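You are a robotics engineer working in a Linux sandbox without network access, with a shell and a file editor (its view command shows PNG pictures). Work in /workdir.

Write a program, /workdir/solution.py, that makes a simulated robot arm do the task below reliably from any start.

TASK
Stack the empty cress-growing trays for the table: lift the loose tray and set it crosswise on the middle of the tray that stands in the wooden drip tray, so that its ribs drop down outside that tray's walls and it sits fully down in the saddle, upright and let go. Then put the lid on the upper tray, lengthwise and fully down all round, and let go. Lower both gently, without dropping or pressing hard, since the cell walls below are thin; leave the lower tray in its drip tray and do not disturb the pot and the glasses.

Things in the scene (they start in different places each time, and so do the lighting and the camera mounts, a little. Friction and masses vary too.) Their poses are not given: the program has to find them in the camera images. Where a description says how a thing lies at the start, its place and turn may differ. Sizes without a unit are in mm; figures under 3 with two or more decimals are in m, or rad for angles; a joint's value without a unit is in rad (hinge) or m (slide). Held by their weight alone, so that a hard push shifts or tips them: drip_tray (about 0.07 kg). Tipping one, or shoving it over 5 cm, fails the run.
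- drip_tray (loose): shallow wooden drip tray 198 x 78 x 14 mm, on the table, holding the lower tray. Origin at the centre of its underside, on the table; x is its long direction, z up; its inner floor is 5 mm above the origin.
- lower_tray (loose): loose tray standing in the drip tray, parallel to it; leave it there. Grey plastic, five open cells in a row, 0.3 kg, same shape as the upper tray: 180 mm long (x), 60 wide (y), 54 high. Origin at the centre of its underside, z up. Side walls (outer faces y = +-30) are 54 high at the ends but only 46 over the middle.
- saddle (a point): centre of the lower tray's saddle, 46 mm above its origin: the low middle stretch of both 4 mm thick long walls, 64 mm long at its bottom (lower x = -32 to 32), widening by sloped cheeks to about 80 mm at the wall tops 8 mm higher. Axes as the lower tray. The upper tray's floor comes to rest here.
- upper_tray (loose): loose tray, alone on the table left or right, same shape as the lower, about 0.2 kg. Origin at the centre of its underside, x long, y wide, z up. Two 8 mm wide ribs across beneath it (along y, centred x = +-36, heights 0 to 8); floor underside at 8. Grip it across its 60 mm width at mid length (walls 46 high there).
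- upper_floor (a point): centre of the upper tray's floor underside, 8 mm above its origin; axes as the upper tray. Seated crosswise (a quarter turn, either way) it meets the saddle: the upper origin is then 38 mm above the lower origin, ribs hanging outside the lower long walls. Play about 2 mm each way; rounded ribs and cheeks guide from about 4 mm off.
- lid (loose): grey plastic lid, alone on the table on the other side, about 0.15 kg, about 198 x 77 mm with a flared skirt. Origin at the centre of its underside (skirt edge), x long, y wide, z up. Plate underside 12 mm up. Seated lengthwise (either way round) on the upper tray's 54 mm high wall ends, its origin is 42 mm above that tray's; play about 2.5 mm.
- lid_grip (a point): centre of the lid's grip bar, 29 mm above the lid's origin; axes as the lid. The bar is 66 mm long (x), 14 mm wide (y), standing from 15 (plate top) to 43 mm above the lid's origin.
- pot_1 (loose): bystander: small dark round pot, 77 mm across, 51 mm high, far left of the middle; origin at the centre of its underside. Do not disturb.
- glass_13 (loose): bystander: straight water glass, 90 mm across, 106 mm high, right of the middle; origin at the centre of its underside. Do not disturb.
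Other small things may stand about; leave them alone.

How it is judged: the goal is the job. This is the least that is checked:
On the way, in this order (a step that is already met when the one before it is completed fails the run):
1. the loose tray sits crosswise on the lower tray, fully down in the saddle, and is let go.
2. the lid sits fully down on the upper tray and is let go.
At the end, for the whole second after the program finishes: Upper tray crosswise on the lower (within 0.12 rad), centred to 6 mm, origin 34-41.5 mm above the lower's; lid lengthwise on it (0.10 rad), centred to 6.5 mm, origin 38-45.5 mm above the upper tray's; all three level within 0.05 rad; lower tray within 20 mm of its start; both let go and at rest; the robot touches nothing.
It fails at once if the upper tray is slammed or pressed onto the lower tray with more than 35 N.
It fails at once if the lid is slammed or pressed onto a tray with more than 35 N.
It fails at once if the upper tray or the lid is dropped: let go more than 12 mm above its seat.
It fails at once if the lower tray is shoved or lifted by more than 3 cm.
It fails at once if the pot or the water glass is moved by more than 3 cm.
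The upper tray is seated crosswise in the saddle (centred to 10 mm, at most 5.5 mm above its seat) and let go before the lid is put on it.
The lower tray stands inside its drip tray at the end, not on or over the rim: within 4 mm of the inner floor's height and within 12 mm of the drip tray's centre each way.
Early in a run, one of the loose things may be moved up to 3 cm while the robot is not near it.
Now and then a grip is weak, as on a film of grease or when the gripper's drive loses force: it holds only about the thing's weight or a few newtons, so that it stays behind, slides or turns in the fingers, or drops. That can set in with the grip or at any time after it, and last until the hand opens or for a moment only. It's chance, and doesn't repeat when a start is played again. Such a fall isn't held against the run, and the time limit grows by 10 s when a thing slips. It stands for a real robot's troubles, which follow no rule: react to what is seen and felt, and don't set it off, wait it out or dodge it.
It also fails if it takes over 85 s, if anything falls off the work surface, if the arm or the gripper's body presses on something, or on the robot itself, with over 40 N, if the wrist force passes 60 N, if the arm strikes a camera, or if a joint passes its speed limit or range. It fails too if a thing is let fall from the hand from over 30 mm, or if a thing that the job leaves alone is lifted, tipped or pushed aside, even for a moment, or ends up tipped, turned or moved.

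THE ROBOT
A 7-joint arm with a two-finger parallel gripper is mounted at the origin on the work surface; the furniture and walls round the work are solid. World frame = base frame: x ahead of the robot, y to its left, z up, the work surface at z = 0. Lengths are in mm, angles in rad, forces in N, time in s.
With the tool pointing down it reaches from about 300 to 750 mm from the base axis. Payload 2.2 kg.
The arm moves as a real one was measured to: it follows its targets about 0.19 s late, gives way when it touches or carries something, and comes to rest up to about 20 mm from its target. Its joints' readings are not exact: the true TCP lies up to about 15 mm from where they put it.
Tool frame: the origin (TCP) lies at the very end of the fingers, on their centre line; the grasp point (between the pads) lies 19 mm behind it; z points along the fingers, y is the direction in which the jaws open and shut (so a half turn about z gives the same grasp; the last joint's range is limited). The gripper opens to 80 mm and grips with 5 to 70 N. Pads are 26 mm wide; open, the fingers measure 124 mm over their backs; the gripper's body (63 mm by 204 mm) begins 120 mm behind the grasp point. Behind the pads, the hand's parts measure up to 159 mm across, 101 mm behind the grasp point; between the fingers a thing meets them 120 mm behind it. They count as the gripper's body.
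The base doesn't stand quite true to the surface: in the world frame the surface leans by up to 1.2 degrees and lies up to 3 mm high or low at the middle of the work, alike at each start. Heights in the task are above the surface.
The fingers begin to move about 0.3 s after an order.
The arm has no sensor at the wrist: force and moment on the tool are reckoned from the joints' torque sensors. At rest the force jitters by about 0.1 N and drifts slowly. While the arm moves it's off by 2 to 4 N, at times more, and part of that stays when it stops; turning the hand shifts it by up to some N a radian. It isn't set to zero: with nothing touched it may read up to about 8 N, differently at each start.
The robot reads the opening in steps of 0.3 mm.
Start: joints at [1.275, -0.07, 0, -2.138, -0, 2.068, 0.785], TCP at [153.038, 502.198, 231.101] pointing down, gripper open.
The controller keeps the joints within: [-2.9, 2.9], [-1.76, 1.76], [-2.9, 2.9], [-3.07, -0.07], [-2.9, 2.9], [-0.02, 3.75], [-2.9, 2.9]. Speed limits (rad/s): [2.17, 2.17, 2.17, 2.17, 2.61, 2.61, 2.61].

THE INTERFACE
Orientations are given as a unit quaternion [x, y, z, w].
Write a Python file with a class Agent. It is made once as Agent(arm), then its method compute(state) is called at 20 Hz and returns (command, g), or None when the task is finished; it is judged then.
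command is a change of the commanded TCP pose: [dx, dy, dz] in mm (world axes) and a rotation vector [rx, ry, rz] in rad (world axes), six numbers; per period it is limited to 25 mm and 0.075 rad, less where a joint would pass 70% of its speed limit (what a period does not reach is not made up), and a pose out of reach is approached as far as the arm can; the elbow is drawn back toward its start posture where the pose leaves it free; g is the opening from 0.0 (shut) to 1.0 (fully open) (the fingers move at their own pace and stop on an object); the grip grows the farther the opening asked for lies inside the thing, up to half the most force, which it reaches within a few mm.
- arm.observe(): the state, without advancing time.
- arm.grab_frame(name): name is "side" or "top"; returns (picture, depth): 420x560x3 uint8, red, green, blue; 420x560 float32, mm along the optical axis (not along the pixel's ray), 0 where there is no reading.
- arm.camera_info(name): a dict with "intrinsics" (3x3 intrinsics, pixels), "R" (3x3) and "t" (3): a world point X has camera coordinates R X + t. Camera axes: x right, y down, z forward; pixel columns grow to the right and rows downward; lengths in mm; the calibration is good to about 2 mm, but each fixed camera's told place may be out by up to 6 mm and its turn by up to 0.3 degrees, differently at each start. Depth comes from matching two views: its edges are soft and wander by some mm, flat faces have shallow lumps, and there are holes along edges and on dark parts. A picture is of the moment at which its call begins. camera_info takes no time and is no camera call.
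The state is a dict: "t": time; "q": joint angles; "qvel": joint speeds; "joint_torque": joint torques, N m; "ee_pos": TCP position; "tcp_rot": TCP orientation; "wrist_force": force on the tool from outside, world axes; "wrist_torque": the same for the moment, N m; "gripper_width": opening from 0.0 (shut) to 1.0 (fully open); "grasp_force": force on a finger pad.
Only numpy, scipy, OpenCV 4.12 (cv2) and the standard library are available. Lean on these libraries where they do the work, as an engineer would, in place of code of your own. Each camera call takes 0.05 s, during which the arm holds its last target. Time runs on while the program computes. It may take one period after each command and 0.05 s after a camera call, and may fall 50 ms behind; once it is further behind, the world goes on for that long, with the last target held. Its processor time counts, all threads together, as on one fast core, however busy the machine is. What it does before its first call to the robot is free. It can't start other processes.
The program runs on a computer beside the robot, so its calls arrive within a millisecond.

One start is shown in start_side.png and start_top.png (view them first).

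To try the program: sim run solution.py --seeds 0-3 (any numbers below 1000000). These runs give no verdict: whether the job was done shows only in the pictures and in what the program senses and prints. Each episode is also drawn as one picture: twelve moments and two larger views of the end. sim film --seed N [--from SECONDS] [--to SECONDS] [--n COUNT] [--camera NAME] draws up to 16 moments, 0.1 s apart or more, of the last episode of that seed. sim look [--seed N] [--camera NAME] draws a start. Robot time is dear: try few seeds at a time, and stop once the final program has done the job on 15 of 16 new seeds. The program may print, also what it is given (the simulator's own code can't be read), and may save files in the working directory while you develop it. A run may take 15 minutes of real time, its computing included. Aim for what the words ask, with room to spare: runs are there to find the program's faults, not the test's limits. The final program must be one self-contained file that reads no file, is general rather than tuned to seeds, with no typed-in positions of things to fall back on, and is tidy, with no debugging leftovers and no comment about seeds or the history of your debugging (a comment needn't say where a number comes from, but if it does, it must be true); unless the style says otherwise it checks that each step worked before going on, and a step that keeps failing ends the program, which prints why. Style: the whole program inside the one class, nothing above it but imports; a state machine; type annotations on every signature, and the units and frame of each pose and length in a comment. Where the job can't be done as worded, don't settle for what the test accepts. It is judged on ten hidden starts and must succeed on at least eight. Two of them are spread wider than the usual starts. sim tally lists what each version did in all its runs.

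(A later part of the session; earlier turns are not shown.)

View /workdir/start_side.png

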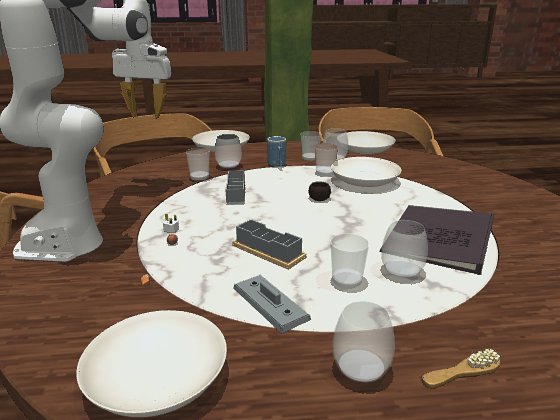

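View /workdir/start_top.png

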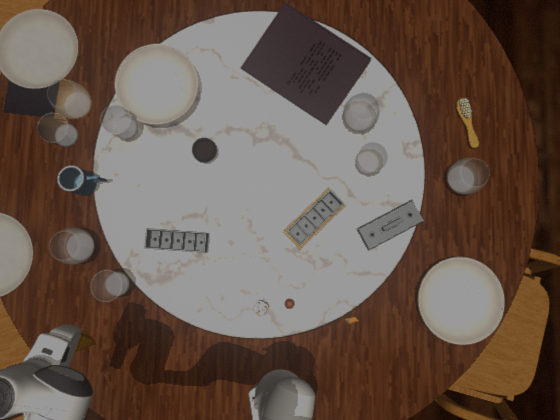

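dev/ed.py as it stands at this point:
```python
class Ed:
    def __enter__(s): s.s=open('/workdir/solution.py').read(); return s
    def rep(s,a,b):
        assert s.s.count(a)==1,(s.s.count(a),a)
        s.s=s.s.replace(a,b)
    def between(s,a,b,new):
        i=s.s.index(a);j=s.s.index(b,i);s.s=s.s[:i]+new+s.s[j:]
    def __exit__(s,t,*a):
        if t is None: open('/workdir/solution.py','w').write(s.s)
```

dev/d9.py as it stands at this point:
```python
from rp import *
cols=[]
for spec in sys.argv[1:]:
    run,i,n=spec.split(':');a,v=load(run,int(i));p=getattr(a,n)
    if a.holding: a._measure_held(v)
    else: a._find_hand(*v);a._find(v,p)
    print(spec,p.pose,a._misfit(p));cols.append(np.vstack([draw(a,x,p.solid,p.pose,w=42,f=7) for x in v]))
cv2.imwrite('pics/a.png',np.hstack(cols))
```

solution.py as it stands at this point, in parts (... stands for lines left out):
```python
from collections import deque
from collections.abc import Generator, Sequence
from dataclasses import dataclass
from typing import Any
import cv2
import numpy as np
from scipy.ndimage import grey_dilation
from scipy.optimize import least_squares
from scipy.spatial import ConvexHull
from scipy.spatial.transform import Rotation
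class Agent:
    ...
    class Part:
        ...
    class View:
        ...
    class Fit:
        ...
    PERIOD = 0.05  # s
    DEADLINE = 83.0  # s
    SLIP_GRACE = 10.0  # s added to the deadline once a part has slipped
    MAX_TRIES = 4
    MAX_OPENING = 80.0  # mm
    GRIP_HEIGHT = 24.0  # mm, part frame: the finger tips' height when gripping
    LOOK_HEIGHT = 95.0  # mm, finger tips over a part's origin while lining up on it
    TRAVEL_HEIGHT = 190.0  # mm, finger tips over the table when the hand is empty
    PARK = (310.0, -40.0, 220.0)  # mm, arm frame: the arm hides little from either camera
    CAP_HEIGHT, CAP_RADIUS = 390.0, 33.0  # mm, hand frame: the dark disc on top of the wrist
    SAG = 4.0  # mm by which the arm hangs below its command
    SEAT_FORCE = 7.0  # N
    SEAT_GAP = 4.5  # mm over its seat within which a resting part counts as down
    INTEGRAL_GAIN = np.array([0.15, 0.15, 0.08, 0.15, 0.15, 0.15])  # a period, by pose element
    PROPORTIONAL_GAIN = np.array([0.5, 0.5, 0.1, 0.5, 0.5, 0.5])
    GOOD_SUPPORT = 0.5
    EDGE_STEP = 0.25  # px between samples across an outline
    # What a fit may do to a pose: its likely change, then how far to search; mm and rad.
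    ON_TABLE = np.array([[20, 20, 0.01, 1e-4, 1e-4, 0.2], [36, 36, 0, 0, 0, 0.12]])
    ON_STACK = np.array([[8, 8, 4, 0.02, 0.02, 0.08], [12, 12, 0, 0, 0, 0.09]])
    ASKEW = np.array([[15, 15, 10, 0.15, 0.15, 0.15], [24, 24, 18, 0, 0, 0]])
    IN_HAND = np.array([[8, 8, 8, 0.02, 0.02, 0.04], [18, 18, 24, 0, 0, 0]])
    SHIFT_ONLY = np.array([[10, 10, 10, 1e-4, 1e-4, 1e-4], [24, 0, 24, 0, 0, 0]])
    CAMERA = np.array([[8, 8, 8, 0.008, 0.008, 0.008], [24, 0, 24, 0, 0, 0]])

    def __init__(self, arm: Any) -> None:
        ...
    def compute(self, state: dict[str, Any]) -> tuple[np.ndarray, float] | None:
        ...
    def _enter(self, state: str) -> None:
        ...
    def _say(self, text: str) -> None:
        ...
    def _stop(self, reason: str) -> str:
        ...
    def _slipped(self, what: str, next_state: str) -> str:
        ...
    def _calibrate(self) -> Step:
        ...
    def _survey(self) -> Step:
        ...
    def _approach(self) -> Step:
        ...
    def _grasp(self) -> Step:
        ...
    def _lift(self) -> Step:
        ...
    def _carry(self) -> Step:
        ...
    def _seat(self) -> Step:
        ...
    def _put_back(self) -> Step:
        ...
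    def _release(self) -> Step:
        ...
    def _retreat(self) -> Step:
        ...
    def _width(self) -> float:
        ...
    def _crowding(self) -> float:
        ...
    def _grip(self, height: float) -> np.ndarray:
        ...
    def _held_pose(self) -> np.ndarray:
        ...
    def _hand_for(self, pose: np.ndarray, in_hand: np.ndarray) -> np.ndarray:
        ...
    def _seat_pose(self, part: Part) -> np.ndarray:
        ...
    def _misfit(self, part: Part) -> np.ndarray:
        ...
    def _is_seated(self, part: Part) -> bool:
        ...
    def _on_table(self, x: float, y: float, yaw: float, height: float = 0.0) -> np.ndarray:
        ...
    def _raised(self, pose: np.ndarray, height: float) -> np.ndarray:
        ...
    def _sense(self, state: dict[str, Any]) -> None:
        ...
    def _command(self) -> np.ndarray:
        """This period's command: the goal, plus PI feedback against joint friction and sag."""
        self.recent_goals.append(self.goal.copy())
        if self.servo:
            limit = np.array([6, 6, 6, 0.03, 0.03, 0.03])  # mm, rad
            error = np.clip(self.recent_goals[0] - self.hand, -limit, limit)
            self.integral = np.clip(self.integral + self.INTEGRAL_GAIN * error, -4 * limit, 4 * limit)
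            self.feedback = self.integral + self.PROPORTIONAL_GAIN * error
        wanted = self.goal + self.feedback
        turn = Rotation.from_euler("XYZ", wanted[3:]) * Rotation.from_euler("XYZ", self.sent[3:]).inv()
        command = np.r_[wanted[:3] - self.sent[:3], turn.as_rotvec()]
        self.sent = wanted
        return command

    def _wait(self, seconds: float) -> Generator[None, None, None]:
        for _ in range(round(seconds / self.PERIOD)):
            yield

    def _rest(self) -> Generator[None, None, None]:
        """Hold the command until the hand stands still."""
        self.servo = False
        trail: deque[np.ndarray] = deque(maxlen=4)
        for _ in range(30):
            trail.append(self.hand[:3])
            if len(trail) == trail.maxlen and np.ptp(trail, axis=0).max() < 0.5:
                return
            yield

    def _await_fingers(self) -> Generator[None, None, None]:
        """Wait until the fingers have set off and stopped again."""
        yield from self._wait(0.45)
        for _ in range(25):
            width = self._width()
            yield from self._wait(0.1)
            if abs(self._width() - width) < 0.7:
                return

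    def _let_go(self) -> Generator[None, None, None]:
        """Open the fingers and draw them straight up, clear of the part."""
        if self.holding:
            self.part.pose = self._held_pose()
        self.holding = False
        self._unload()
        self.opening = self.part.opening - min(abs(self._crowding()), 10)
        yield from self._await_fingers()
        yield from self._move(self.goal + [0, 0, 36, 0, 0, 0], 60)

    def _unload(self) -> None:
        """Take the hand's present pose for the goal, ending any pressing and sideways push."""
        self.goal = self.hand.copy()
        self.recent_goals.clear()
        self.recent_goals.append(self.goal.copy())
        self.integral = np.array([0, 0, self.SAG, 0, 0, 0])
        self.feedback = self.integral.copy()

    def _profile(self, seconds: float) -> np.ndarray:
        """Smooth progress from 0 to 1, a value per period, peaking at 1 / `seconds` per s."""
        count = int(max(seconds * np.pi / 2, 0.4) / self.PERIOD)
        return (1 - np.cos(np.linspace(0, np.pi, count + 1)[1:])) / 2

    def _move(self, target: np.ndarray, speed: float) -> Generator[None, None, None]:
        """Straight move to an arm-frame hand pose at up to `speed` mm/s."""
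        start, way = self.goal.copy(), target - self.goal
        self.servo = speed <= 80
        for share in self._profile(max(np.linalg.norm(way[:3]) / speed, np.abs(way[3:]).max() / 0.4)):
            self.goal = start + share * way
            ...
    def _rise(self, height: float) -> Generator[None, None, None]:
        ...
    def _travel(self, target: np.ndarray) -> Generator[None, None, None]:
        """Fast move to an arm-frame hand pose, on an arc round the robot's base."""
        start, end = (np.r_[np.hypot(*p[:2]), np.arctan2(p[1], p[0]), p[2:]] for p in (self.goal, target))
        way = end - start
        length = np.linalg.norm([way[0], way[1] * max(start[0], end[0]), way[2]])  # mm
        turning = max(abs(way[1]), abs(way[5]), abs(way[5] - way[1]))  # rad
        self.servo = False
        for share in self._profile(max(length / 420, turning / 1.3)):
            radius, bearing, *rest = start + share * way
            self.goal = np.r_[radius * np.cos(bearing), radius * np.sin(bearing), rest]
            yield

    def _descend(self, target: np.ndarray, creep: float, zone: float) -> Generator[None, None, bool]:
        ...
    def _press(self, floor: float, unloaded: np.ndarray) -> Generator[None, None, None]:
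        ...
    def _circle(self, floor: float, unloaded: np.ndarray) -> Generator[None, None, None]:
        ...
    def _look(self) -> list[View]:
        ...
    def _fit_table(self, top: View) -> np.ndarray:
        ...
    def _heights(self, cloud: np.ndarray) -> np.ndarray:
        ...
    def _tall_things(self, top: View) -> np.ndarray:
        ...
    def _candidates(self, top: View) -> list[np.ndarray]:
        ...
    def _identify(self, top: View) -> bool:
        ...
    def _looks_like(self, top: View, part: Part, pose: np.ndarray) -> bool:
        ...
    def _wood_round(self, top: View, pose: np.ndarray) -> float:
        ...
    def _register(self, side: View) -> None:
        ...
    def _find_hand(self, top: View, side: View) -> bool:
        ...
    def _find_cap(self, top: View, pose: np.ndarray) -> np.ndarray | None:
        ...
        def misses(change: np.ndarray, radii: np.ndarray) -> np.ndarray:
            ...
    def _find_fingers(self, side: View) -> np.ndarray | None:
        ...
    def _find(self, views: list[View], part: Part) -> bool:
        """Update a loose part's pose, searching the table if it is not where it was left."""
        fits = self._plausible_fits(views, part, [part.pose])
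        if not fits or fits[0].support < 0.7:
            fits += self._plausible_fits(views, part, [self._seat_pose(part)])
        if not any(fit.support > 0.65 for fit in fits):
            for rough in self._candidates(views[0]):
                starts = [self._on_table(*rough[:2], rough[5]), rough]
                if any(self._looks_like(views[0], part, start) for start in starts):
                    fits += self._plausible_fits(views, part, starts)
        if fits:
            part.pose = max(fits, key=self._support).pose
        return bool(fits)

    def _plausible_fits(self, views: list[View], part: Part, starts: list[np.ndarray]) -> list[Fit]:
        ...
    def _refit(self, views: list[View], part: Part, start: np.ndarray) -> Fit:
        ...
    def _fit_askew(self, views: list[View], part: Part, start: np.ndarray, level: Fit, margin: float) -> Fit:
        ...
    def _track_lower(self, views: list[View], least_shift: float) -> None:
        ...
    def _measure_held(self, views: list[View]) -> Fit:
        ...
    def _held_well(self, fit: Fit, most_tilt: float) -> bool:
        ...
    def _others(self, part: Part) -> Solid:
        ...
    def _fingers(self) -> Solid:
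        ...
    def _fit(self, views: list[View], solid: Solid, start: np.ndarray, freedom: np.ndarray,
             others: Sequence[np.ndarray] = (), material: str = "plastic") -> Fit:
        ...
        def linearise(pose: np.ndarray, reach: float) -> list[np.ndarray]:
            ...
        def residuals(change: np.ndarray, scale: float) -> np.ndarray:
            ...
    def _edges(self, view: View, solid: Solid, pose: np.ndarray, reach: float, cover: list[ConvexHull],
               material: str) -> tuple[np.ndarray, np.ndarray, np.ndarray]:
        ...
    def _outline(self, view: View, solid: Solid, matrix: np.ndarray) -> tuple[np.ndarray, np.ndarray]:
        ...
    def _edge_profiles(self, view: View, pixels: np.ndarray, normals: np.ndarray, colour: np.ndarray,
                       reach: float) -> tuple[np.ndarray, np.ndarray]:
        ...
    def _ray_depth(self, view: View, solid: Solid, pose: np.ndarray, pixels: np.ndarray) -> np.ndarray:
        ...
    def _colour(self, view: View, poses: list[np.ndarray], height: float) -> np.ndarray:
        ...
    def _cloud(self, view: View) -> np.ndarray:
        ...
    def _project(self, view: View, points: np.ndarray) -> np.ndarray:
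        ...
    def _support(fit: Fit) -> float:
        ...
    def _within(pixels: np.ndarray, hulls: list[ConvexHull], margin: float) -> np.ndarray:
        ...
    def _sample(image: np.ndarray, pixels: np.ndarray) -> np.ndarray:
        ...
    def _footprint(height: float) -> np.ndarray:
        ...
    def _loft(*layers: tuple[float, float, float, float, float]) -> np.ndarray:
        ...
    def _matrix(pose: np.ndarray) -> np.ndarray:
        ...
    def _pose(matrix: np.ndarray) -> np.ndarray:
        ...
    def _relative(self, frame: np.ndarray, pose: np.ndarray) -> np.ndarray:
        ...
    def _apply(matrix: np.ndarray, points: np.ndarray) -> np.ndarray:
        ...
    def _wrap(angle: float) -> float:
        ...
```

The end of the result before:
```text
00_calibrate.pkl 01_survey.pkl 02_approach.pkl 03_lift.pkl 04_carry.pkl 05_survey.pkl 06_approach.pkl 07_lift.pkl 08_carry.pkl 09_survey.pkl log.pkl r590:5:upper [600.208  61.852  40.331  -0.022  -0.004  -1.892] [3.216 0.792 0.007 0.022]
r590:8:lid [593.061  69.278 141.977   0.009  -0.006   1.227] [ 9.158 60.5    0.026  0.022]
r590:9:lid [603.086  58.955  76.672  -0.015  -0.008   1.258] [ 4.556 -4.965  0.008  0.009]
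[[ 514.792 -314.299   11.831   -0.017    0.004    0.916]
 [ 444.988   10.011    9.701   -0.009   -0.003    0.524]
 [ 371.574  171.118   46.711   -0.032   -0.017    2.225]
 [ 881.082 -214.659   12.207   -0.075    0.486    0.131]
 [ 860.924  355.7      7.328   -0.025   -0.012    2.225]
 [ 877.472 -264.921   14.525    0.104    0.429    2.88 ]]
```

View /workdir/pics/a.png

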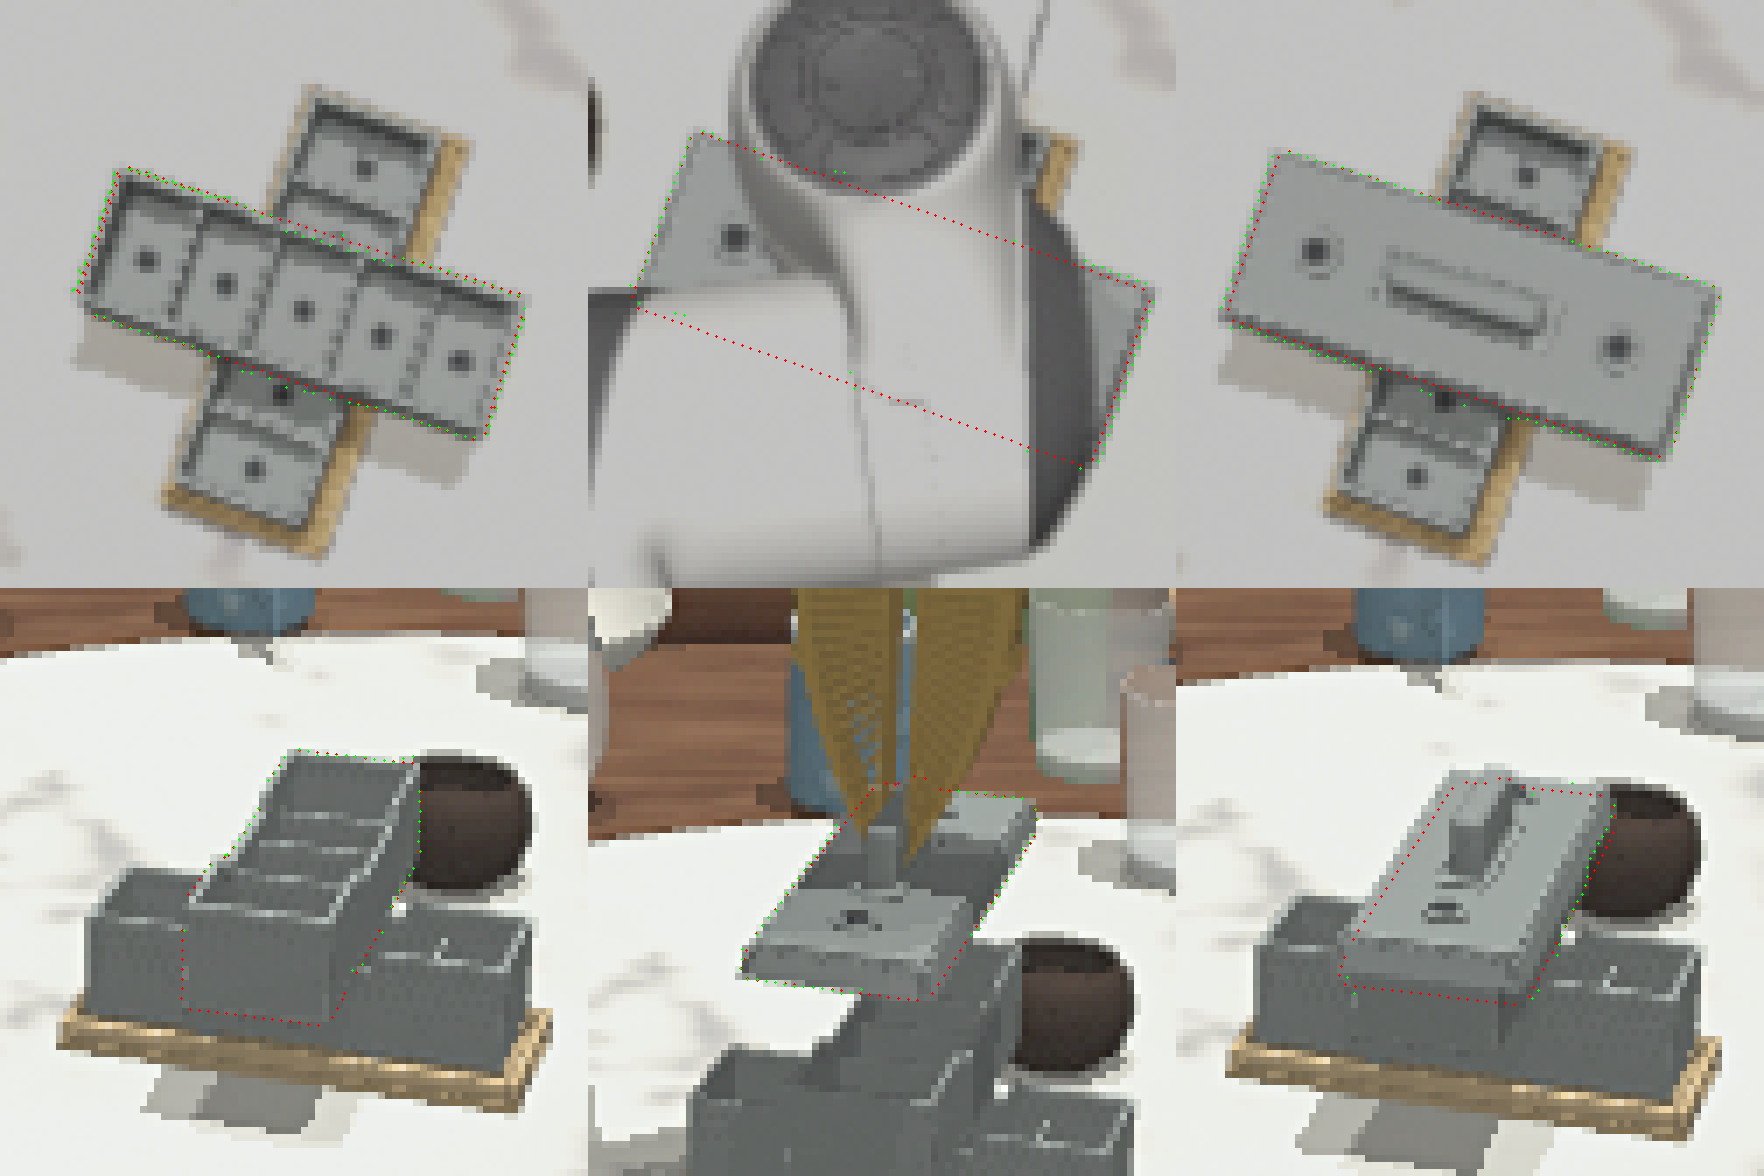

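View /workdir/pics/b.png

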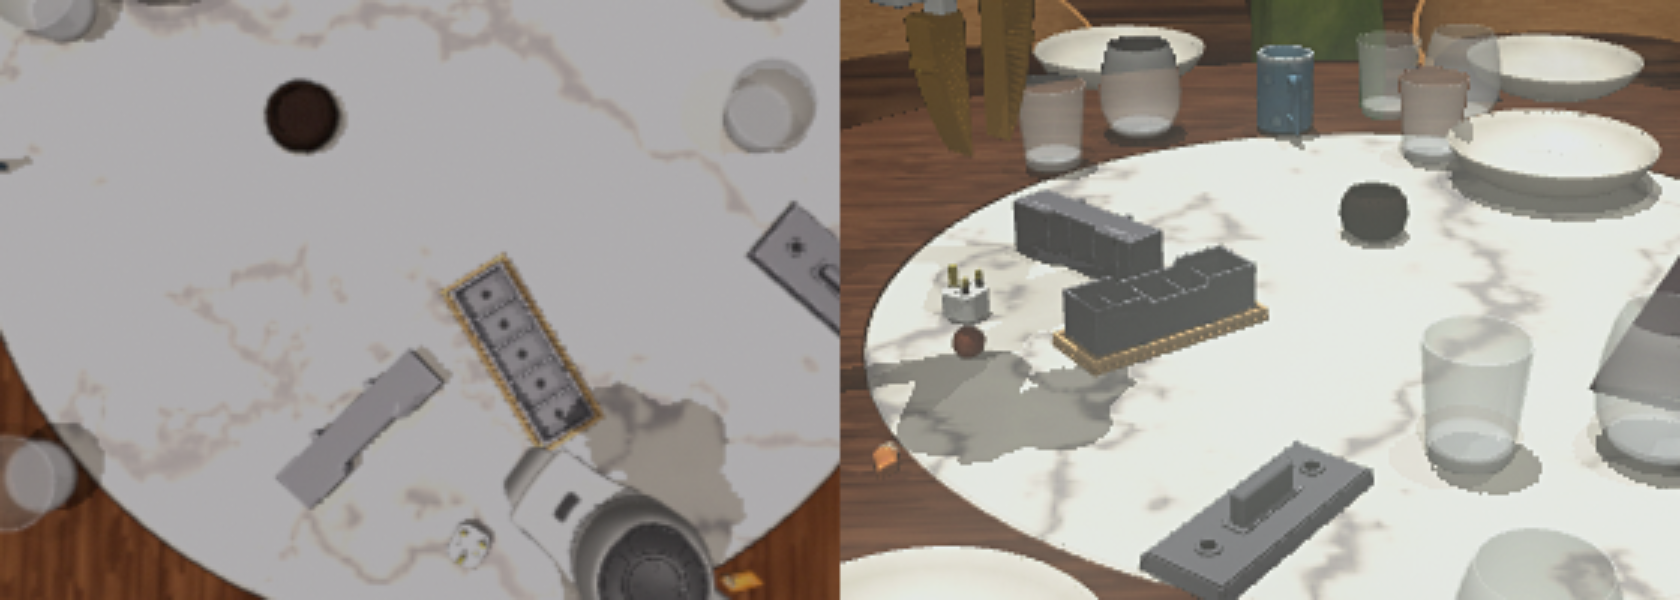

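```bash
cd /workdir; cat > dev/d12.py <<'E'
import pickle,numpy as np,glob
np.set_printoptions(precision=2,suppress=True,linewidth=170)
for f in sorted(glob.glob('data/r*/log.pkl')):
    L=pickle.load(open(f,'rb'));V=abs(np.array([l['qvel'] for l in L]))/[2.17,2.17,2.17,2.17,2.61,2.61,2.61];k=V.max(1).argmax()
    o=[(L[i]['sent']-L[i]['goal'])[[0,1,2,5]] for i in range(len(L)-25) if (L[i+25]['state'],L[i+24]['state']) in(('release','seat'),('lift','grasp'))]
    Q=np.array([l['q'] for l in L])
    print(f[5:10],V.max(0),L[k]['state'],round(L[k]['t'],1),*o,'q4',Q[:,3].min().round(2),'q7',abs(Q[:,6]).max().round(2))
E
python3 dev/d12.py
```

```text
r2931 [0.25 0.67 0.19 0.42 0.11 0.24 0.57] retreat 37.6 [ 3.11 -7.92 -1.07  0.01] [ 3.27 -3.9   0.73 -0.  ] [ 2.81 -0.73 -2.79 -0.  ] [16.62 24.12 -2.31  0.1 ] [11.28 22.06  1.67  0.08] q4 -2.77 q7 2.38
r4494 [0.25 0.66 0.48 0.52 0.55 0.28 0.69] carry 28.5 [ 3.56 -6.76 -0.86 -0.01] [ 3.7  -3.13 -2.25  0.  ] [11.69  5.97  2.25 -0.01] [ 6.33 10.78  3.84  0.01] [ 7.08  3.46  6.55 -0.  ] q4 -2.8 q7 1.93
r560/ [0.45 0.61 0.18 0.61 0.55 0.22 0.54] approach 22.1 [ 0.22  3.14 -2.99 -0.01] [ 4.24  2.63 -1.91 -0.01] [ 3.69 -2.23  1.92  0.01] [ 2.64 -0.83 -3.06  0.  ] [3.45 1.65 1.73 0.  ] q4 -2.75 q7 0.97
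r590/ [0.25 0.61 0.16 0.55 0.09 0.21 0.28] retreat 17.5 [ 2.66 -0.75 -2.77 -0.  ] [ 3.34  1.31 -2.36 -0.  ] [3.13 2.25 1.57 0.01] q4 -2.75 q7 0.79
r6203 [0.25 0.68 0.2  0.5  0.11 0.2  0.5 ] retreat 35.4 [ 2.86 -0.75 -2.68 -0.  ] [4.13 0.47 1.92 0.  ] [ 3.3  -0.35 -2.43 -0.  ] q4 -2.76 q7 1.06
r8148 [0.25 0.53 0.17 0.32 0.13 0.2  0.39] retreat 15.7 [ 2.81 -0.35 -2.62 -0.  ] q4 -2.76 q7 1.77
```

```bash
cd /workdir/dev; python3 - <<'E'
from ed import Ed
with Ed() as e:
    e.between("    def _unload(","    def _profile(",'''    def _unload(self) -> None:
        """Bring the goal back to the hand, which ends any pressing, and relax the feedback.

        Both steps are bounded, since the controller drops what one period cannot reach.
        """
        reach = np.array([8, 8, 16, 0.02, 0.02, 0.02])  # mm, rad
        self.goal = self.goal + np.clip(self.hand - self.goal, -reach, reach)
        self.recent_goals.clear()
        self.recent_goals.append(self.goal.copy())
        relief = np.array([4, 4, 5, 0.02, 0.02, 0.01])  # mm, rad
        self.integral = self.integral + np.clip([0, 0, self.SAG, 0, 0, 0] - self.integral, -relief, relief)
        self.feedback = self.integral.copy()

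''')
    e.rep("-4 * limit, 4 * limit","-8 * limit, 8 * limit")
    e.between("    def _rest(","    def _await_fingers(",'''    def _rest(self) -> Generator[None, None, None]:
        """Hold the command until the hand stands still; feedback steps in only if it is far off."""
        trail: deque[np.ndarray] = deque(maxlen=4)
        self.servo = False
        for _ in range(60):
            trail.append(self.hand[:3])
            error = np.abs(self.goal - self.hand)
            if len(trail) == trail.maxlen and np.ptp(trail, axis=0).max() < 0.5 and not self.servo:
                if error[:3].max() < 16 and error[3:].max() < 0.07:
                    break
                self.servo = True
            elif error[:3].max() < 5 and error[3:].max() < 0.02:
                self.servo = False
            yield
        self.servo = False

''')
    e.rep("        length = np.linalg.norm([way[0], way[1] * max(start[0], end[0]), way[2]])  # mm\n","        # Reaching in and out or up and down works the joints harder than swinging round.\n        length = np.linalg.norm([1.4 * way[0], way[1] * max(start[0], end[0]), 1.4 * way[2]])  # mm\n")
    e.rep("max(length / 420, turning / 1.3)","max(length / (260 if self.holding else 420), turning / 1.15)")
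    e.rep("[12, 12, 0, 0, 0, 0.09]","[12, 12, 9, 0, 0, 0.09]")
    e.rep("""        fits = self._plausible_fits(views, part, [part.pose])
        if not fits or fits[0].support < 0.7:
""","""        fits = self._plausible_fits(views, part, [part.pose])
        if not fits or fits[0].support < 0.7 or self._misfit(part)[0] < 60:
""")
E
cd ..; python3 dev/mk.py; python3 dev/d9.py r590:9:lid; awk 'length>110' solution.py | wc -l; cat solution.py
```

```text
r590:9:lid [602.028  59.277  83.287  -0.016  -0.001  -1.884] [3.781 1.655 0.001 0.008]
15
from collections import deque
from collections.abc import Generator, Sequence
from dataclasses import dataclass
from typing import Any

import cv2
import numpy as np
from scipy.ndimage import grey_dilation
from scipy.optimize import least_squares
from scipy.spatial import ConvexHull
from scipy.spatial.transform import Rotation


class Agent:
    """Stacks the loose cress tray crosswise on the lower one and puts the lid on it.

    States, run once for the tray and once for the lid:
        survey -> approach -> grasp -> lift -> carry -> seat -> release -> retreat -> survey
    `survey` looks at the table and picks the next job, so a part that was lost or badly
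    seated is fetched again. `put_back` returns a part that has slid in the fingers.

    Units: mm, rad, N, s; px in pictures.
    A pose is [x, y, z, a, b, yaw]: a position and intrinsic XYZ Euler angles.
    Frames:
        scene  the world as the top camera sees it; the side camera is registered to it
        arm    the world as the joint readings give it; scene = arm + self.bias
        hand   origin at the TCP, x as the tool's, y along the jaws, z up the fingers
        part   a tray's or the lid's own: origin at the centre of its underside, x long, z up
    """

    Step = Generator[None, None, str]  # a state: yields once a period, returns the next state
    Solid = list[np.ndarray]  # convex pieces, each as its corners (n, 3) in mm

    @dataclass
    class Part:
        name: str
        solid: list[np.ndarray]  # mm, part frame
        middle_height: float  # mm, part frame: how high its middle reads in the depth from above
        grip_width: float  # mm
        opening: float  # mm between the pads when reaching round it
        grip_top: float  # mm, part frame: top of what is gripped
        seat_height: float  # mm, its seated origin over that of the part below
        seat_turn: float  # rad, its seated yaw against the part below
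        guide_depth: float  # mm over its seat at which it first can touch
        carry_height: float  # mm, its origin over the table while it is carried
        pose: np.ndarray | None = None  # scene frame; None while unknown
        tries: int = 0

    @dataclass
    class View:
        rgb: np.ndarray
        depth: np.ndarray  # mm along the optical axis, 0 where unknown
        nearest: np.ndarray  # mm, least depth round each pixel
        intrinsics: np.ndarray  # px
        extrinsics: np.ndarray  # 4x4, scene to camera, mm
        bright: float  # length of an RGB vector that only the lit table reaches
        colours: dict[str, np.ndarray]  # unit RGB vector of each material

    @dataclass
    class Fit:
        pose: np.ndarray  # scene frame
        support: float  # share of the visible outline that lies on an edge
        doubt: float  # mm, sideways standard error of the pose if each edge is good to 1 px

    PERIOD = 0.05  # s
    DEADLINE = 83.0  # s
    SLIP_GRACE = 10.0  # s added to the deadline once a part has slipped
    MAX_TRIES = 4
    MAX_OPENING = 80.0  # mm
    GRIP_HEIGHT = 24.0  # mm, part frame: the finger tips' height when gripping
    LOOK_HEIGHT = 95.0  # mm, finger tips over a part's origin while lining up on it
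    TRAVEL_HEIGHT = 190.0  # mm, finger tips over the table when the hand is empty
    PARK = (310.0, -40.0, 220.0)  # mm, arm frame: the arm hides little from either camera
    CAP_HEIGHT, CAP_RADIUS = 390.0, 33.0  # mm, hand frame: the dark disc on top of the wrist
    SAG = 4.0  # mm by which the arm hangs below its command
    SEAT_FORCE = 7.0  # N
    SEAT_GAP = 4.5  # mm over its seat within which a resting part counts as down
    INTEGRAL_GAIN = np.array([0.15, 0.15, 0.08, 0.15, 0.15, 0.15])  # a period, by pose element
    PROPORTIONAL_GAIN = np.array([0.5, 0.5, 0.1, 0.5, 0.5, 0.5])
    GOOD_SUPPORT = 0.5
    EDGE_STEP = 0.25  # px between samples across an outline
    # What a fit may do to a pose: its likely change, then how far to search; mm and rad.
    ON_TABLE = np.array([[20, 20, 0.01, 1e-4, 1e-4, 0.2], [36, 36, 0, 0, 0, 0.12]])
    ON_STACK = np.array([[8, 8, 4, 0.02, 0.02, 0.08], [12, 12, 9, 0, 0, 0.09]])
    ASKEW = np.array([[15, 15, 10, 0.15, 0.15, 0.15], [24, 24, 18, 0, 0, 0]])
    IN_HAND = np.array([[8, 8, 8, 0.02, 0.02, 0.04], [18, 18, 24, 0, 0, 0]])
    SHIFT_ONLY = np.array([[10, 10, 10, 1e-4, 1e-4, 1e-4], [24, 0, 24, 0, 0, 0]])
    CAMERA = np.array([[8, 8, 8, 0.008, 0.008, 0.008], [24, 0, 24, 0, 0, 0]])

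    def __init__(self, arm: Any) -> None:
        cv2.setNumThreads(1)
        self.arm = arm
        tray = [self._loft((-90, 90, -30, 30, 8), (-90, 90, -30, 30, 46))]
        for s in (1, -1):
            tray.append(self._loft((32 * s, 90 * s, -30, 30, 46), (40 * s, 90 * s, -30, 30, 54)))
            tray.append(self._loft((32 * s, 40 * s, -30, 30, 0), (32 * s, 40 * s, -30, 30, 8)))
        lid = [self._loft((-98.5, 98.5, -38, 38, 0), (-95.5, 95.5, -34.5, 34.5, 14.5)),
               self._loft((-33, 33, -7, 7, 14.5), (-33, 33, -7, 7, 42))]
        shape = dict(solid=tray, middle_height=20, grip_width=60, opening=80, grip_top=46,
                     seat_height=38, seat_turn=np.pi / 2, guide_depth=8, carry_height=130)
        self.lower = self.Part("lower tray", **shape)
        self.upper = self.Part("upper tray", **shape)
        self.lid = self.Part("lid", lid, middle_height=43, grip_width=14, opening=44, grip_top=43,
                             seat_height=42, seat_turn=0, guide_depth=12, carry_height=145)
        self.part = self.upper  # the part being dealt with

        self.table = np.zeros(3)  # scene frame: z = table @ [x, y, 1], mm
        self.tall_things = np.zeros((0, 3))  # scene frame, mm: points on the glasses and the like
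        self.colours: dict[str, dict[str, np.ndarray]] = {"top": {}, "side": {}}
        self.side_shift = np.eye(4)  # scene frame to the side camera's told world, mm
        self.side_depth_scale = 1.0
        self.bias = np.zeros(6)  # scene pose less arm pose of the hand, mm and rad
        self.cap_rows: list[np.ndarray] = []  # weighted equations for the hand's lean, mm
        self.in_hand = np.eye(4)  # the held part in the hand frame, mm
        self.picked_at = np.zeros(6)  # arm frame: hand pose at the grasp
        self.holding = False
        self.seat_tries = 0  # with the present grip
        self.deadline = self.DEADLINE

        self.sensed: dict[str, Any] = {}
        self.hand = np.zeros(6)  # arm frame: measured hand pose
        self.goal = np.zeros(6)  # arm frame: where the hand should be
        self.sent = np.zeros(6)  # arm frame: sum of the commands so far
        self.recent_goals: deque[np.ndarray] = deque(maxlen=5)  # spans the arm's lag
        self.integral = np.zeros(6)  # mm, rad
        self.feedback = np.zeros(6)  # mm, rad
        self.servo = False
        self.opening = self.MAX_OPENING  # mm

        self.states = {
            "calibrate": self._calibrate, "survey": self._survey, "approach": self._approach,
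            "grasp": self._grasp, "lift": self._lift, "carry": self._carry, "seat": self._seat,
            "put_back": self._put_back, "release": self._release, "retreat": self._retreat}
        self.state = "calibrate"
        self.step = self._calibrate()

    # ------------------------------------------------------------------ state machine

    def compute(self, state: dict[str, Any]) -> tuple[np.ndarray, float] | None:
        self._sense(state)
        if not self.recent_goals:
            self.goal, self.sent = self.hand.copy(), self.hand.copy()
        if self.holding and self._width() < self.opening + 3:
            self._enter(self._slipped("has left the fingers", "retreat"))
        if state["t"] > self.deadline:
            self._enter(self._stop(f"out of time in state '{self.state}'"))
        while self.state != "done":
            try:
                next(self.step)
                return self._command(), self.opening / self.MAX_OPENING
            except StopIteration as finished:
                self._enter(finished.value)
        return None

    def _enter(self, state: str) -> None:
        self.state = state
        if state != "done":
            self.step = self.states[state]()

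    def _say(self, text: str) -> None:
        print(f"{self.sensed['t']:5.1f} s  {text}")

    def _stop(self, reason: str) -> str:
        self._say(f"giving up: {reason}")
        return "done"

    def _slipped(self, what: str, next_state: str) -> str:
        self._say(f"the {self.part.name} {what}")
        self.deadline = self.DEADLINE + self.SLIP_GRACE
        self.holding = next_state == "put_back"
        return next_state

    def _calibrate(self) -> Step:
        """Find the table and the three parts from above; register the side camera on them."""
        for _ in range(self.MAX_TRIES):
            top, side = self._look()
            self.table = self._fit_table(top)
            if self._identify(top):
                self._register(side)
                return "retreat"
            yield from self._wait(0.5)
        return self._stop("cannot find two trays and a lid")

    def _survey(self) -> Step:
        """With the arm out of the way, see how far the stack has got and choose the job."""
        yield from self._rest()
        views = self._look()
        self._find_hand(*views)
        self._track_lower(views, 0.0)
        self.tall_things = self._tall_things(views[0])
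        lid_found = self._find(views, self.lid)
        covered = lid_found and self.part is self.lid and self._misfit(self.lid)[0] < 60
        if not covered and not self._find(views, self.upper):
            return self._stop("cannot find the upper tray standing upright")
        if not covered and not self._is_seated(self.upper):
            self.part = self.upper
        elif not lid_found:
            return self._stop("cannot find the lid lying upright")
        elif not self._is_seated(self.lid):
            self.part = self.lid
        else:
            self._say("finished: tray and lid are seated")
            return "done"
        return "approach"

    def _approach(self) -> Step:
        """Hover over the part; measure it and the fingers in the same pictures."""
        self.part.tries += 1
        if self.part.tries > self.MAX_TRIES:
            return self._stop(f"the {self.part.name} is not seated after {self.MAX_TRIES} tries")
        hover = self._hand_for(self.part.pose, self._grip(self.LOOK_HEIGHT))
        if np.linalg.norm((hover - self.goal)[:2]) > 30 or abs(hover[5] - self.goal[5]) > 0.2:
            yield from self._rise(self.TRAVEL_HEIGHT)
            self.opening = self.part.opening
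            yield from self._travel(self._raised(hover, self.TRAVEL_HEIGHT))
        for _ in range(3):
            yield from self._move(hover, 170)
            if self.opening != self.part.opening:
                self.opening = self.part.opening
                yield from self._await_fingers()
            yield from self._rest()
            views = self._look()
            if not self._find_hand(*views):
                self._say("cannot make out the fingers; keeping their last measured offset")
            if self._heights(self.part.pose[:3]) < 4:  # on the stack it is seen better from afar
                fit = self._refit(views, self.part, self.part.pose)
                if fit.support < self.GOOD_SUPPORT:
                    break
                self.part.pose = fit.pose
            hover = self._hand_for(self.part.pose, self._grip(self.LOOK_HEIGHT))
            if np.linalg.norm((hover - self.hand)[:2]) < 35:
                return "grasp"
        self._say(f"the {self.part.name} is not where it was")
        return "retreat"

    def _grasp(self) -> Step:
        """Lower the fingers round the part, leaning away from a tall neighbour, and close them."""
        part = self.part
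        upright = self._hand_for(part.pose, self._grip(self.GRIP_HEIGHT))
        lean = np.clip(self._crowding() / 70, -0.25, 0.25)  # rad, about the middle of the grip
        pivot = (part.grip_top + self.GRIP_HEIGHT) / 2  # mm, part frame
        leaning = self._pose(self._matrix(part.pose) @ self._matrix(np.array([0, 0, pivot, lean, 0, 0])))
        target = self._hand_for(leaning, self._grip(self.GRIP_HEIGHT - pivot))
        if lean or np.linalg.norm((target - self.goal)[:2]) > 12:
            yield from self._move(np.r_[target[:2], self.goal[2], target[3:]], 60)
        if not (yield from self._descend(target, 25, part.grip_top - self.GRIP_HEIGHT)):
            if self.hand[2] > target[2] + 12:
                self._say(f"a finger met something on its way round the {part.name}")
                return "retreat"
            yield from self._move(self.hand + [0, 0, 3, 0, 0, 0], 30)
        if lean:
            self.opening = part.grip_width + 6
            yield from self._await_fingers()
            yield from self._move(upright, 30)
            yield from self._wait(0.5)
        self.servo = False
        self.opening = max(part.grip_width - 15, 0)
        yield from self._await_fingers()
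        if abs(self._width() - part.grip_width) > 7:
            self._say(f"missed the {part.name}")
            return "release"
        self.holding = True
        self.picked_at = self.hand.copy()
        self.in_hand = self._relative(self.hand + self.bias, part.pose)
        self.in_hand[1, 3] = 0  # the jaws centre it
        return "lift"

    def _lift(self) -> Step:
        """Raise the part a little and check that it comes along."""
        self._unload()
        yield from self._move(self.goal + [0, 0, 22, 0, 0, 0], 60)
        yield from self._rest()
        views = self._look()
        expected = self._held_pose()
        fit = self._measure_held(views)
        if not self._held_well(fit, 0.1) or expected[2] - fit.pose[2] > 6:
            return self._slipped("does not follow the hand", "put_back")
        self._track_lower(views, 1.5)
        self.seat_tries = 0
        return "carry"

    def _carry(self) -> Step:
        """Bring the part over its seat and measure it there, where the arm's error counts."""
        over = self._raised(self._seat_pose(self.part), self.part.carry_height)
        hand = self._hand_for(over, self.in_hand)
        yield from self._move(np.r_[self.goal[:2], hand[2], self.goal[3:]], 200)
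        # If the arm hides the part from above, turn one end out in front of the forearm.
        turned = np.r_[over[:5], np.arctan2(over[1], over[0]) + 0.7]
        for pose in (over, turned):
            yield from self._travel(self._hand_for(pose, self.in_hand))
            yield from self._rest()
            views = self._look()
            expected = self._held_pose()
            fit = self._measure_held(views)
            if not self._held_well(fit, 0.3):
                return self._slipped("has turned in the fingers", "put_back")
            # The sideways part of the surprise is the arm's error, which does not turn with the hand.
< truncated lines 300-831 >
...lf._fit_askew(views, part, start, fit, 0.15)
        return fit

    def _fit_askew(self, views: list[View], part: Part, start: np.ndarray, level: Fit, margin: float) -> Fit:
        """Try the part tilted about scene pose `start`; keep `level` unless that gains `margin` in support."""
        others = self._others(part)
        tilts = [(0, 0), (-0.2, 0), (0.2, 0), (0, -0.15), (0, 0.15), (0, -0.33), (0, 0.33)]  # rad, part frame
        starts = [self._pose(self._matrix(start) @ self._matrix(np.array([0, 0, 0, *tilt, 0]))) for tilt in tilts]
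        best = max((self._fit(views, part.solid, pose, self.ASKEW, others) for pose in starts), key=self._support)
        return best if best.support > level.support + margin else level

    def _track_lower(self, views: list[View], least_shift: float) -> None:
        """Follow the lower tray, and what sits on it, if it has moved over `least_shift` mm."""
        fit = self._refit(views, self.lower, self.lower.pose)
        shift = np.linalg.norm((fit.pose - self.lower.pose) * [1, 1, 0, 0, 0, 90])  # mm at its ends
        if fit.support < self.GOOD_SUPPORT or shift < least_shift:
            return
        if self.part is self.lid:
            self.upper.pose = self._pose(self._matrix(fit.pose) @ self._relative(self.lower.pose, self.upper.pose))
        self.lower.pose = fit.pose

    def _measure_held(self, views: list[View]) -> Fit:
        """Fit the held part near where it is expected."""
        expected = self._held_pose()
        fit = self._fit(views, self.part.solid, expected, self.IN_HAND, self._others(self.part))
        if fit.support < 0.65:
            fit = self._fit_askew(views, self.part, expected, fit, 0.15)
        self.part.pose = fit.pose
        return fit

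    def _held_well(self, fit: Fit, most_tilt: float) -> bool:
        """Whether the held part was seen, and is tilted in the hand by under `most_tilt` rad."""
        tilt = np.hypot(*self._pose(self._relative(self.hand, fit.pose))[3:5])
        return bool(fit.support > self.GOOD_SUPPORT and tilt < most_tilt)

    def _others(self, part: Part) -> Solid:
        """What may hide or blend with a part's outline: scene-frame pieces."""
        placed = [(other.solid, other.pose) for other in (self.lower, self.upper, self.lid) if other is not part]
        placed.append((self._fingers(), self.hand + self.bias))
        return [self._apply(self._matrix(pose), piece) for solid, pose in placed for piece in solid]

    def _fingers(self) -> Solid:
        """The two fingers at their present opening, in the hand frame."""
        pad = self._width() / 2
        sections = ((4, 0), (22, 38), (40, 80), (39, 119))  # mm: thickness, height over the tip
        return [self._loft(*[(-12.5, 12.5, s * pad, s * (pad + thickness), z) for thickness, z in sections])
                for s in (1, -1)]

    # ------------------------------------------------------------------ outline fitting

    def _fit(self, views: list[View], solid: Solid, start: np.ndarray, freedom: np.ndarray,
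             others: Sequence[np.ndarray] = (), material: str = "plastic") -> Fit:
        """Move a solid from scene pose `start` until its outline lies on the pictures' edges."""
        spread, search = freedom
        covers = [[ConvexHull(self._project(view, piece)) for piece in others] for view in views]

        def linearise(pose: np.ndarray, reach: float) -> list[np.ndarray]:
            found = [self._edges(view, solid, pose, reach, cover, material) for view, cover in zip(views, covers)]
            return [np.concatenate(arrays) for arrays in zip(*found)]

        def residuals(change: np.ndarray, scale: float) -> np.ndarray:
            miss = motion @ (change * spread) - offset
            return np.r_[weight * miss / np.sqrt(1 + (miss / scale) ** 2), (pose - start) / spread + change]

        # Coarse: the best of a grid of moves, so that a shadow's edge cannot capture the fit.
        reach = 16.0  # px
        motion, offsets, quality = linearise(start, reach)
        if not len(motion):
            return self.Fit(start.copy(), 0.0, np.inf)
        axes = [np.arange(-half, half + 1e-6, step) for half, step in zip(search, [3] * 3 + [0.03] * 3)]
        moves = np.stack(np.meshgrid(*axes), axis=-1).reshape(-1, 6)
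        evidence = np.pad(grey_dilation(quality, structure=-(np.arange(-6, 7)[None] / 6) ** 2), ((0, 0), (1, 1)))
        columns = np.clip(np.rint((moves @ motion.T + reach) / self.EDGE_STEP + 0.5), 0, evidence.shape[1] - 1)
        score = evidence[np.arange(len(motion)), columns.astype(int)].sum(axis=1)
        pose = start + moves[np.argmax(score - np.sum((moves / spread) ** 2, axis=1))]

        # Fine: least squares on the best edge near each point of the outline.
        for reach in (3.0, 2.0, 1.5):
            motion, offsets, quality = linearise(pose, reach)
            chosen = np.arange(len(motion)), np.argmax(quality * np.exp(-(offsets / reach) ** 2), axis=1)
            offset, weight = offsets[chosen], np.sqrt(quality[chosen])
            result = least_squares(residuals, np.zeros(6), args=(reach / 3,), method="lm", xtol=1e-3)
            pose = pose + result.x * spread
        matched = (np.abs(motion @ (result.x * spread) - offset) < 0.75) & (weight > 0.4)
        covariance = np.linalg.inv(result.jac.T @ result.jac) * np.outer(spread, spread)
        return self.Fit(pose, np.count_nonzero(matched) / max(len(motion), 30),
                        float(np.sqrt(np.linalg.eigvalsh(covariance[:2, :2])[-1])))

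    def _edges(self, view: View, solid: Solid, pose: np.ndarray, reach: float, cover: list[ConvexHull],
               material: str) -> tuple[np.ndarray, np.ndarray, np.ndarray]:
        """For each visible point of a solid's outline at a scene pose: how it moves outward with
        the pose (px per mm or rad), and the offsets (px) and quality of the edges across it."""
        points, normals = self._outline(view, solid, self._matrix(pose))
        placed = self._apply(self._matrix(pose), points)
        pixels = self._project(view, placed)
        motion = np.column_stack([
            np.sum((self._project(view, self._apply(self._matrix(pose + nudge), points)) - pixels) * normals, axis=1)
            for nudge in 1e-3 * np.eye(6)]) / 1e-3
        nearest = np.minimum(self._sample(view.nearest, pixels + normals), self._sample(view.nearest, pixels - normals))
        visible = (nearest > self._apply(view.extrinsics, placed)[:, 2] - 45) & ~self._within(pixels, cover, 2.0)
        offsets, quality = self._edge_profiles(view, pixels, normals, view.colours[material], reach)
        rows, columns = np.nonzero(quality)
        covered = self._within(pixels[rows] + offsets[rows, columns, None] * normals[rows], cover, 1.5)
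        quality[rows[covered], columns[covered]] = 0
        return motion[visible], offsets[visible], quality[visible]

    def _outline(self, view: View, solid: Solid, matrix: np.ndarray) -> tuple[np.ndarray, np.ndarray]:
        """Points (mm, the solid's frame) along its silhouette, and their outward image normals."""
        hulls = [ConvexHull(self._project(view, self._apply(matrix, piece))) for piece in solid]
        point_runs, normal_runs = [], []
        for piece, hull in zip(solid, hulls):
            for (i, j), line in zip(hull.simplices, hull.equations):
                count = int(np.linalg.norm(hull.points[i] - hull.points[j]) / 1.3)
                if count >= 3:
                    point_runs.append(np.linspace(piece[i], piece[j], count + 1)[1:-1])
                    normal_runs.append(np.tile(line[:2], (count - 1, 1)))
        points, normals = np.vstack(point_runs), np.vstack(normal_runs)
        pixels = self._project(view, self._apply(matrix, points))
        inner = self._within(pixels + 0.5 * normals, hulls, 0) | self._within(pixels + 2 * normals, hulls, 0)
        return points[~inner], normals[~inner]

    def _edge_profiles(self, view: View, pixels: np.ndarray, normals: np.ndarray, colour: np.ndarray,
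                       reach: float) -> tuple[np.ndarray, np.ndarray]:
        """Places (px, outward) where a material may end, and their quality from 0 to 1.

        The surest sign is a change of tint, which shading and shadows hardly alter. Where glare
        or over-exposure washes it out, a step up in brightness counts too, but for less.
        """
        side = round(1.5 / self.EDGE_STEP)  # steps from an edge to the pure colour on either side
        steps = np.arange(-reach - 1.5, reach + 1.6, self.EDGE_STEP)  # px
        rgb = self._sample(view.rgb, pixels[:, None] + steps[:, None] * normals[:, None])
        level = rgb @ colour + 1
        tint = rgb - (level - 1)[..., None] * colour
        angle = np.linalg.norm(tint, axis=2) / level  # rad
        warmth = (tint[..., 0] - tint[..., 2]) / np.sqrt(2) / level  # rad
        inner, middle, outer = np.s_[:, :-2 * side], np.s_[:, side:-side], np.s_[:, 2 * side:]

        warmer = warmth[outer] - warmth[inner]
        by_tint = np.clip((np.maximum(warmer, angle[outer] - angle[inner]) - 0.008) / 0.017, 0, 1)
        by_level = np.clip((np.log(level[outer] / level[inner]) - 0.03) / 0.12, 0, 1)
        by_level *= np.clip(1.3 + warmer / 0.025, 0.2, 1) * np.where(level[outer] > view.bright, 0.7, 0.4)
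        quality = np.minimum(0.85 * by_tint + by_level, 1) * (angle[inner] < 0.055)
        quality *= np.where(level[inner] > view.bright, 0.4, 1)

        # Tints mix linearly across an edge: it lies where the mix is half way. A lit rim can be
        # nearly as bright as the table, so against a bright table the level is raised to a power,
        # which finds the top of the rise; that lies a little outside a plain edge.
        tint_rise = tint[outer] - tint[inner]
        tint_size = np.sum(tint_rise ** 2, axis=2) + 1e-6
        tint_mix = np.sum((tint[middle] - tint[inner]) * tint_rise, axis=2) / tint_size
        power = np.where(level[outer] > view.bright, 5, 1)
        low, mid = ((level[place] / level[outer]) ** power for place in (inner, middle))
        level_mix = (mid - low) / np.where(np.abs(1 - low) > 1e-3, 1 - low, 1e-3)
        level_size = ((0.02 + 0.25 * (1 - by_tint)) * (level[outer] - level[inner])) ** 2
        share = level_size / (level_size + tint_size)
        past_half = share * level_mix + (1 - share) * tint_mix - 0.5
        before, after = past_half[:, :-1], past_half[:, 1:]
        crossing = (before < 0) & (after >= 0)
        offsets = steps[side:-side - 1] + self.EDGE_STEP * np.where(crossing, before / (before - after - 1e-9), 0)
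        offsets -= (0.3 * share * (power > 1) * np.clip(1 - low, 0, 1))[:, :-1]
        return offsets, np.where(crossing, np.minimum(quality[:, :-1], quality[:, 1:]), 0)

    def _ray_depth(self, view: View, solid: Solid, pose: np.ndarray, pixels: np.ndarray) -> np.ndarray:
        """Depth (mm; inf if missed) at which each pixel's ray meets a solid at a scene pose."""
        rays = np.c_[pixels, np.ones(len(pixels))] @ np.linalg.inv(view.intrinsics).T
        depth = np.full(len(pixels), np.inf)
        for piece in solid:
            planes = ConvexHull(self._apply(view.extrinsics @ self._matrix(pose), piece)).equations
            slope = rays @ planes[:, :3].T
            enter = np.where(slope < 0, -planes[:, 3] / slope, -np.inf).max(axis=1)
            leave = np.where(slope > 0, -planes[:, 3] / slope, np.inf).min(axis=1)
            depth = np.where(enter < leave, np.minimum(depth, enter), depth)
        return depth

    def _colour(self, view: View, poses: list[np.ndarray], height: float) -> np.ndarray:
        """Unit RGB vector of the parts at scene poses `poses`, `height` mm over their origins."""
        points = np.vstack([self._apply(self._matrix(pose), self._footprint(height)) for pose in poses])
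        rgb = self._sample(view.rgb, self._project(view, points)) + 1e-3
        colour = np.median(rgb / np.linalg.norm(rgb, axis=1, keepdims=True), axis=0)
        return colour / np.linalg.norm(colour)

    def _cloud(self, view: View) -> np.ndarray:
        """Scene-frame point (mm) of every pixel."""
        rows, columns = np.indices(view.depth.shape)
        rays = np.stack([columns, rows, np.ones_like(rows)], axis=-1) @ np.linalg.inv(view.intrinsics).T
        return self._apply(np.linalg.inv(view.extrinsics), rays * view.depth[..., None])

    def _project(self, view: View, points: np.ndarray) -> np.ndarray:
        """Pixels of scene-frame points (mm)."""
        rays = self._apply(view.extrinsics, points) @ view.intrinsics.T
        return rays[..., :2] / rays[..., 2:]

    # ------------------------------------------------------------------ small helpers

    @staticmethod
    def _support(fit: Fit) -> float:
        return fit.support

    @staticmethod
    def _within(pixels: np.ndarray, hulls: list[ConvexHull], margin: float) -> np.ndarray:
        """Which pixels lie in, or within `margin` px of, any of the hulls."""
        inside = np.zeros(len(pixels), bool)
        for hull in hulls:
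            inside |= np.max(pixels @ hull.equations[:, :2].T + hull.equations[:, 2], axis=1) < margin
        return inside

    @staticmethod
    def _sample(image: np.ndarray, pixels: np.ndarray) -> np.ndarray:
        """The image's values at sub-pixel places (px)."""
        grid = pixels.astype(np.float32).reshape(len(pixels), -1, 2)
        values = cv2.remap(image, grid, None, cv2.INTER_LINEAR, borderMode=cv2.BORDER_REPLICATE)
        return values.reshape(pixels.shape[:-1] + image.shape[2:])

    @staticmethod
    def _footprint(height: float) -> np.ndarray:
        """A grid of points (mm, part frame) well inside any part's plan."""
        return np.array([[x, y, height] for x in range(-70, 71, 7) for y in range(-18, 19, 9)], float)

    @staticmethod
    def _loft(*layers: tuple[float, float, float, float, float]) -> np.ndarray:
        """Corners of a convex piece spanning level rectangles (x0, x1, y0, y1, z), mm."""
        return np.array([[x, y, z] for x0, x1, y0, y1, z in layers for x in (x0, x1) for y in (y0, y1)], float)

    @staticmethod
    def _matrix(pose: np.ndarray) -> np.ndarray:
        matrix = np.eye(4)
        matrix[:3, :3], matrix[:3, 3] = Rotation.from_euler("XYZ", pose[3:]).as_matrix(), pose[:3]
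        return matrix

    @staticmethod
    def _pose(matrix: np.ndarray) -> np.ndarray:
        return np.r_[matrix[:3, 3], Rotation.from_matrix(matrix[:3, :3]).as_euler("XYZ")]

    def _relative(self, frame: np.ndarray, pose: np.ndarray) -> np.ndarray:
        """`pose` as a 4x4 matrix (mm) in the frame of pose `frame`."""
        return np.linalg.inv(self._matrix(frame)) @ self._matrix(pose)

    @staticmethod
    def _apply(matrix: np.ndarray, points: np.ndarray) -> np.ndarray:
        return points @ matrix[:3, :3].T + matrix[:3, 3]

    @staticmethod
    def _wrap(angle: float) -> float:
        return (angle + np.pi) % (2 * np.pi) - np.pi
```

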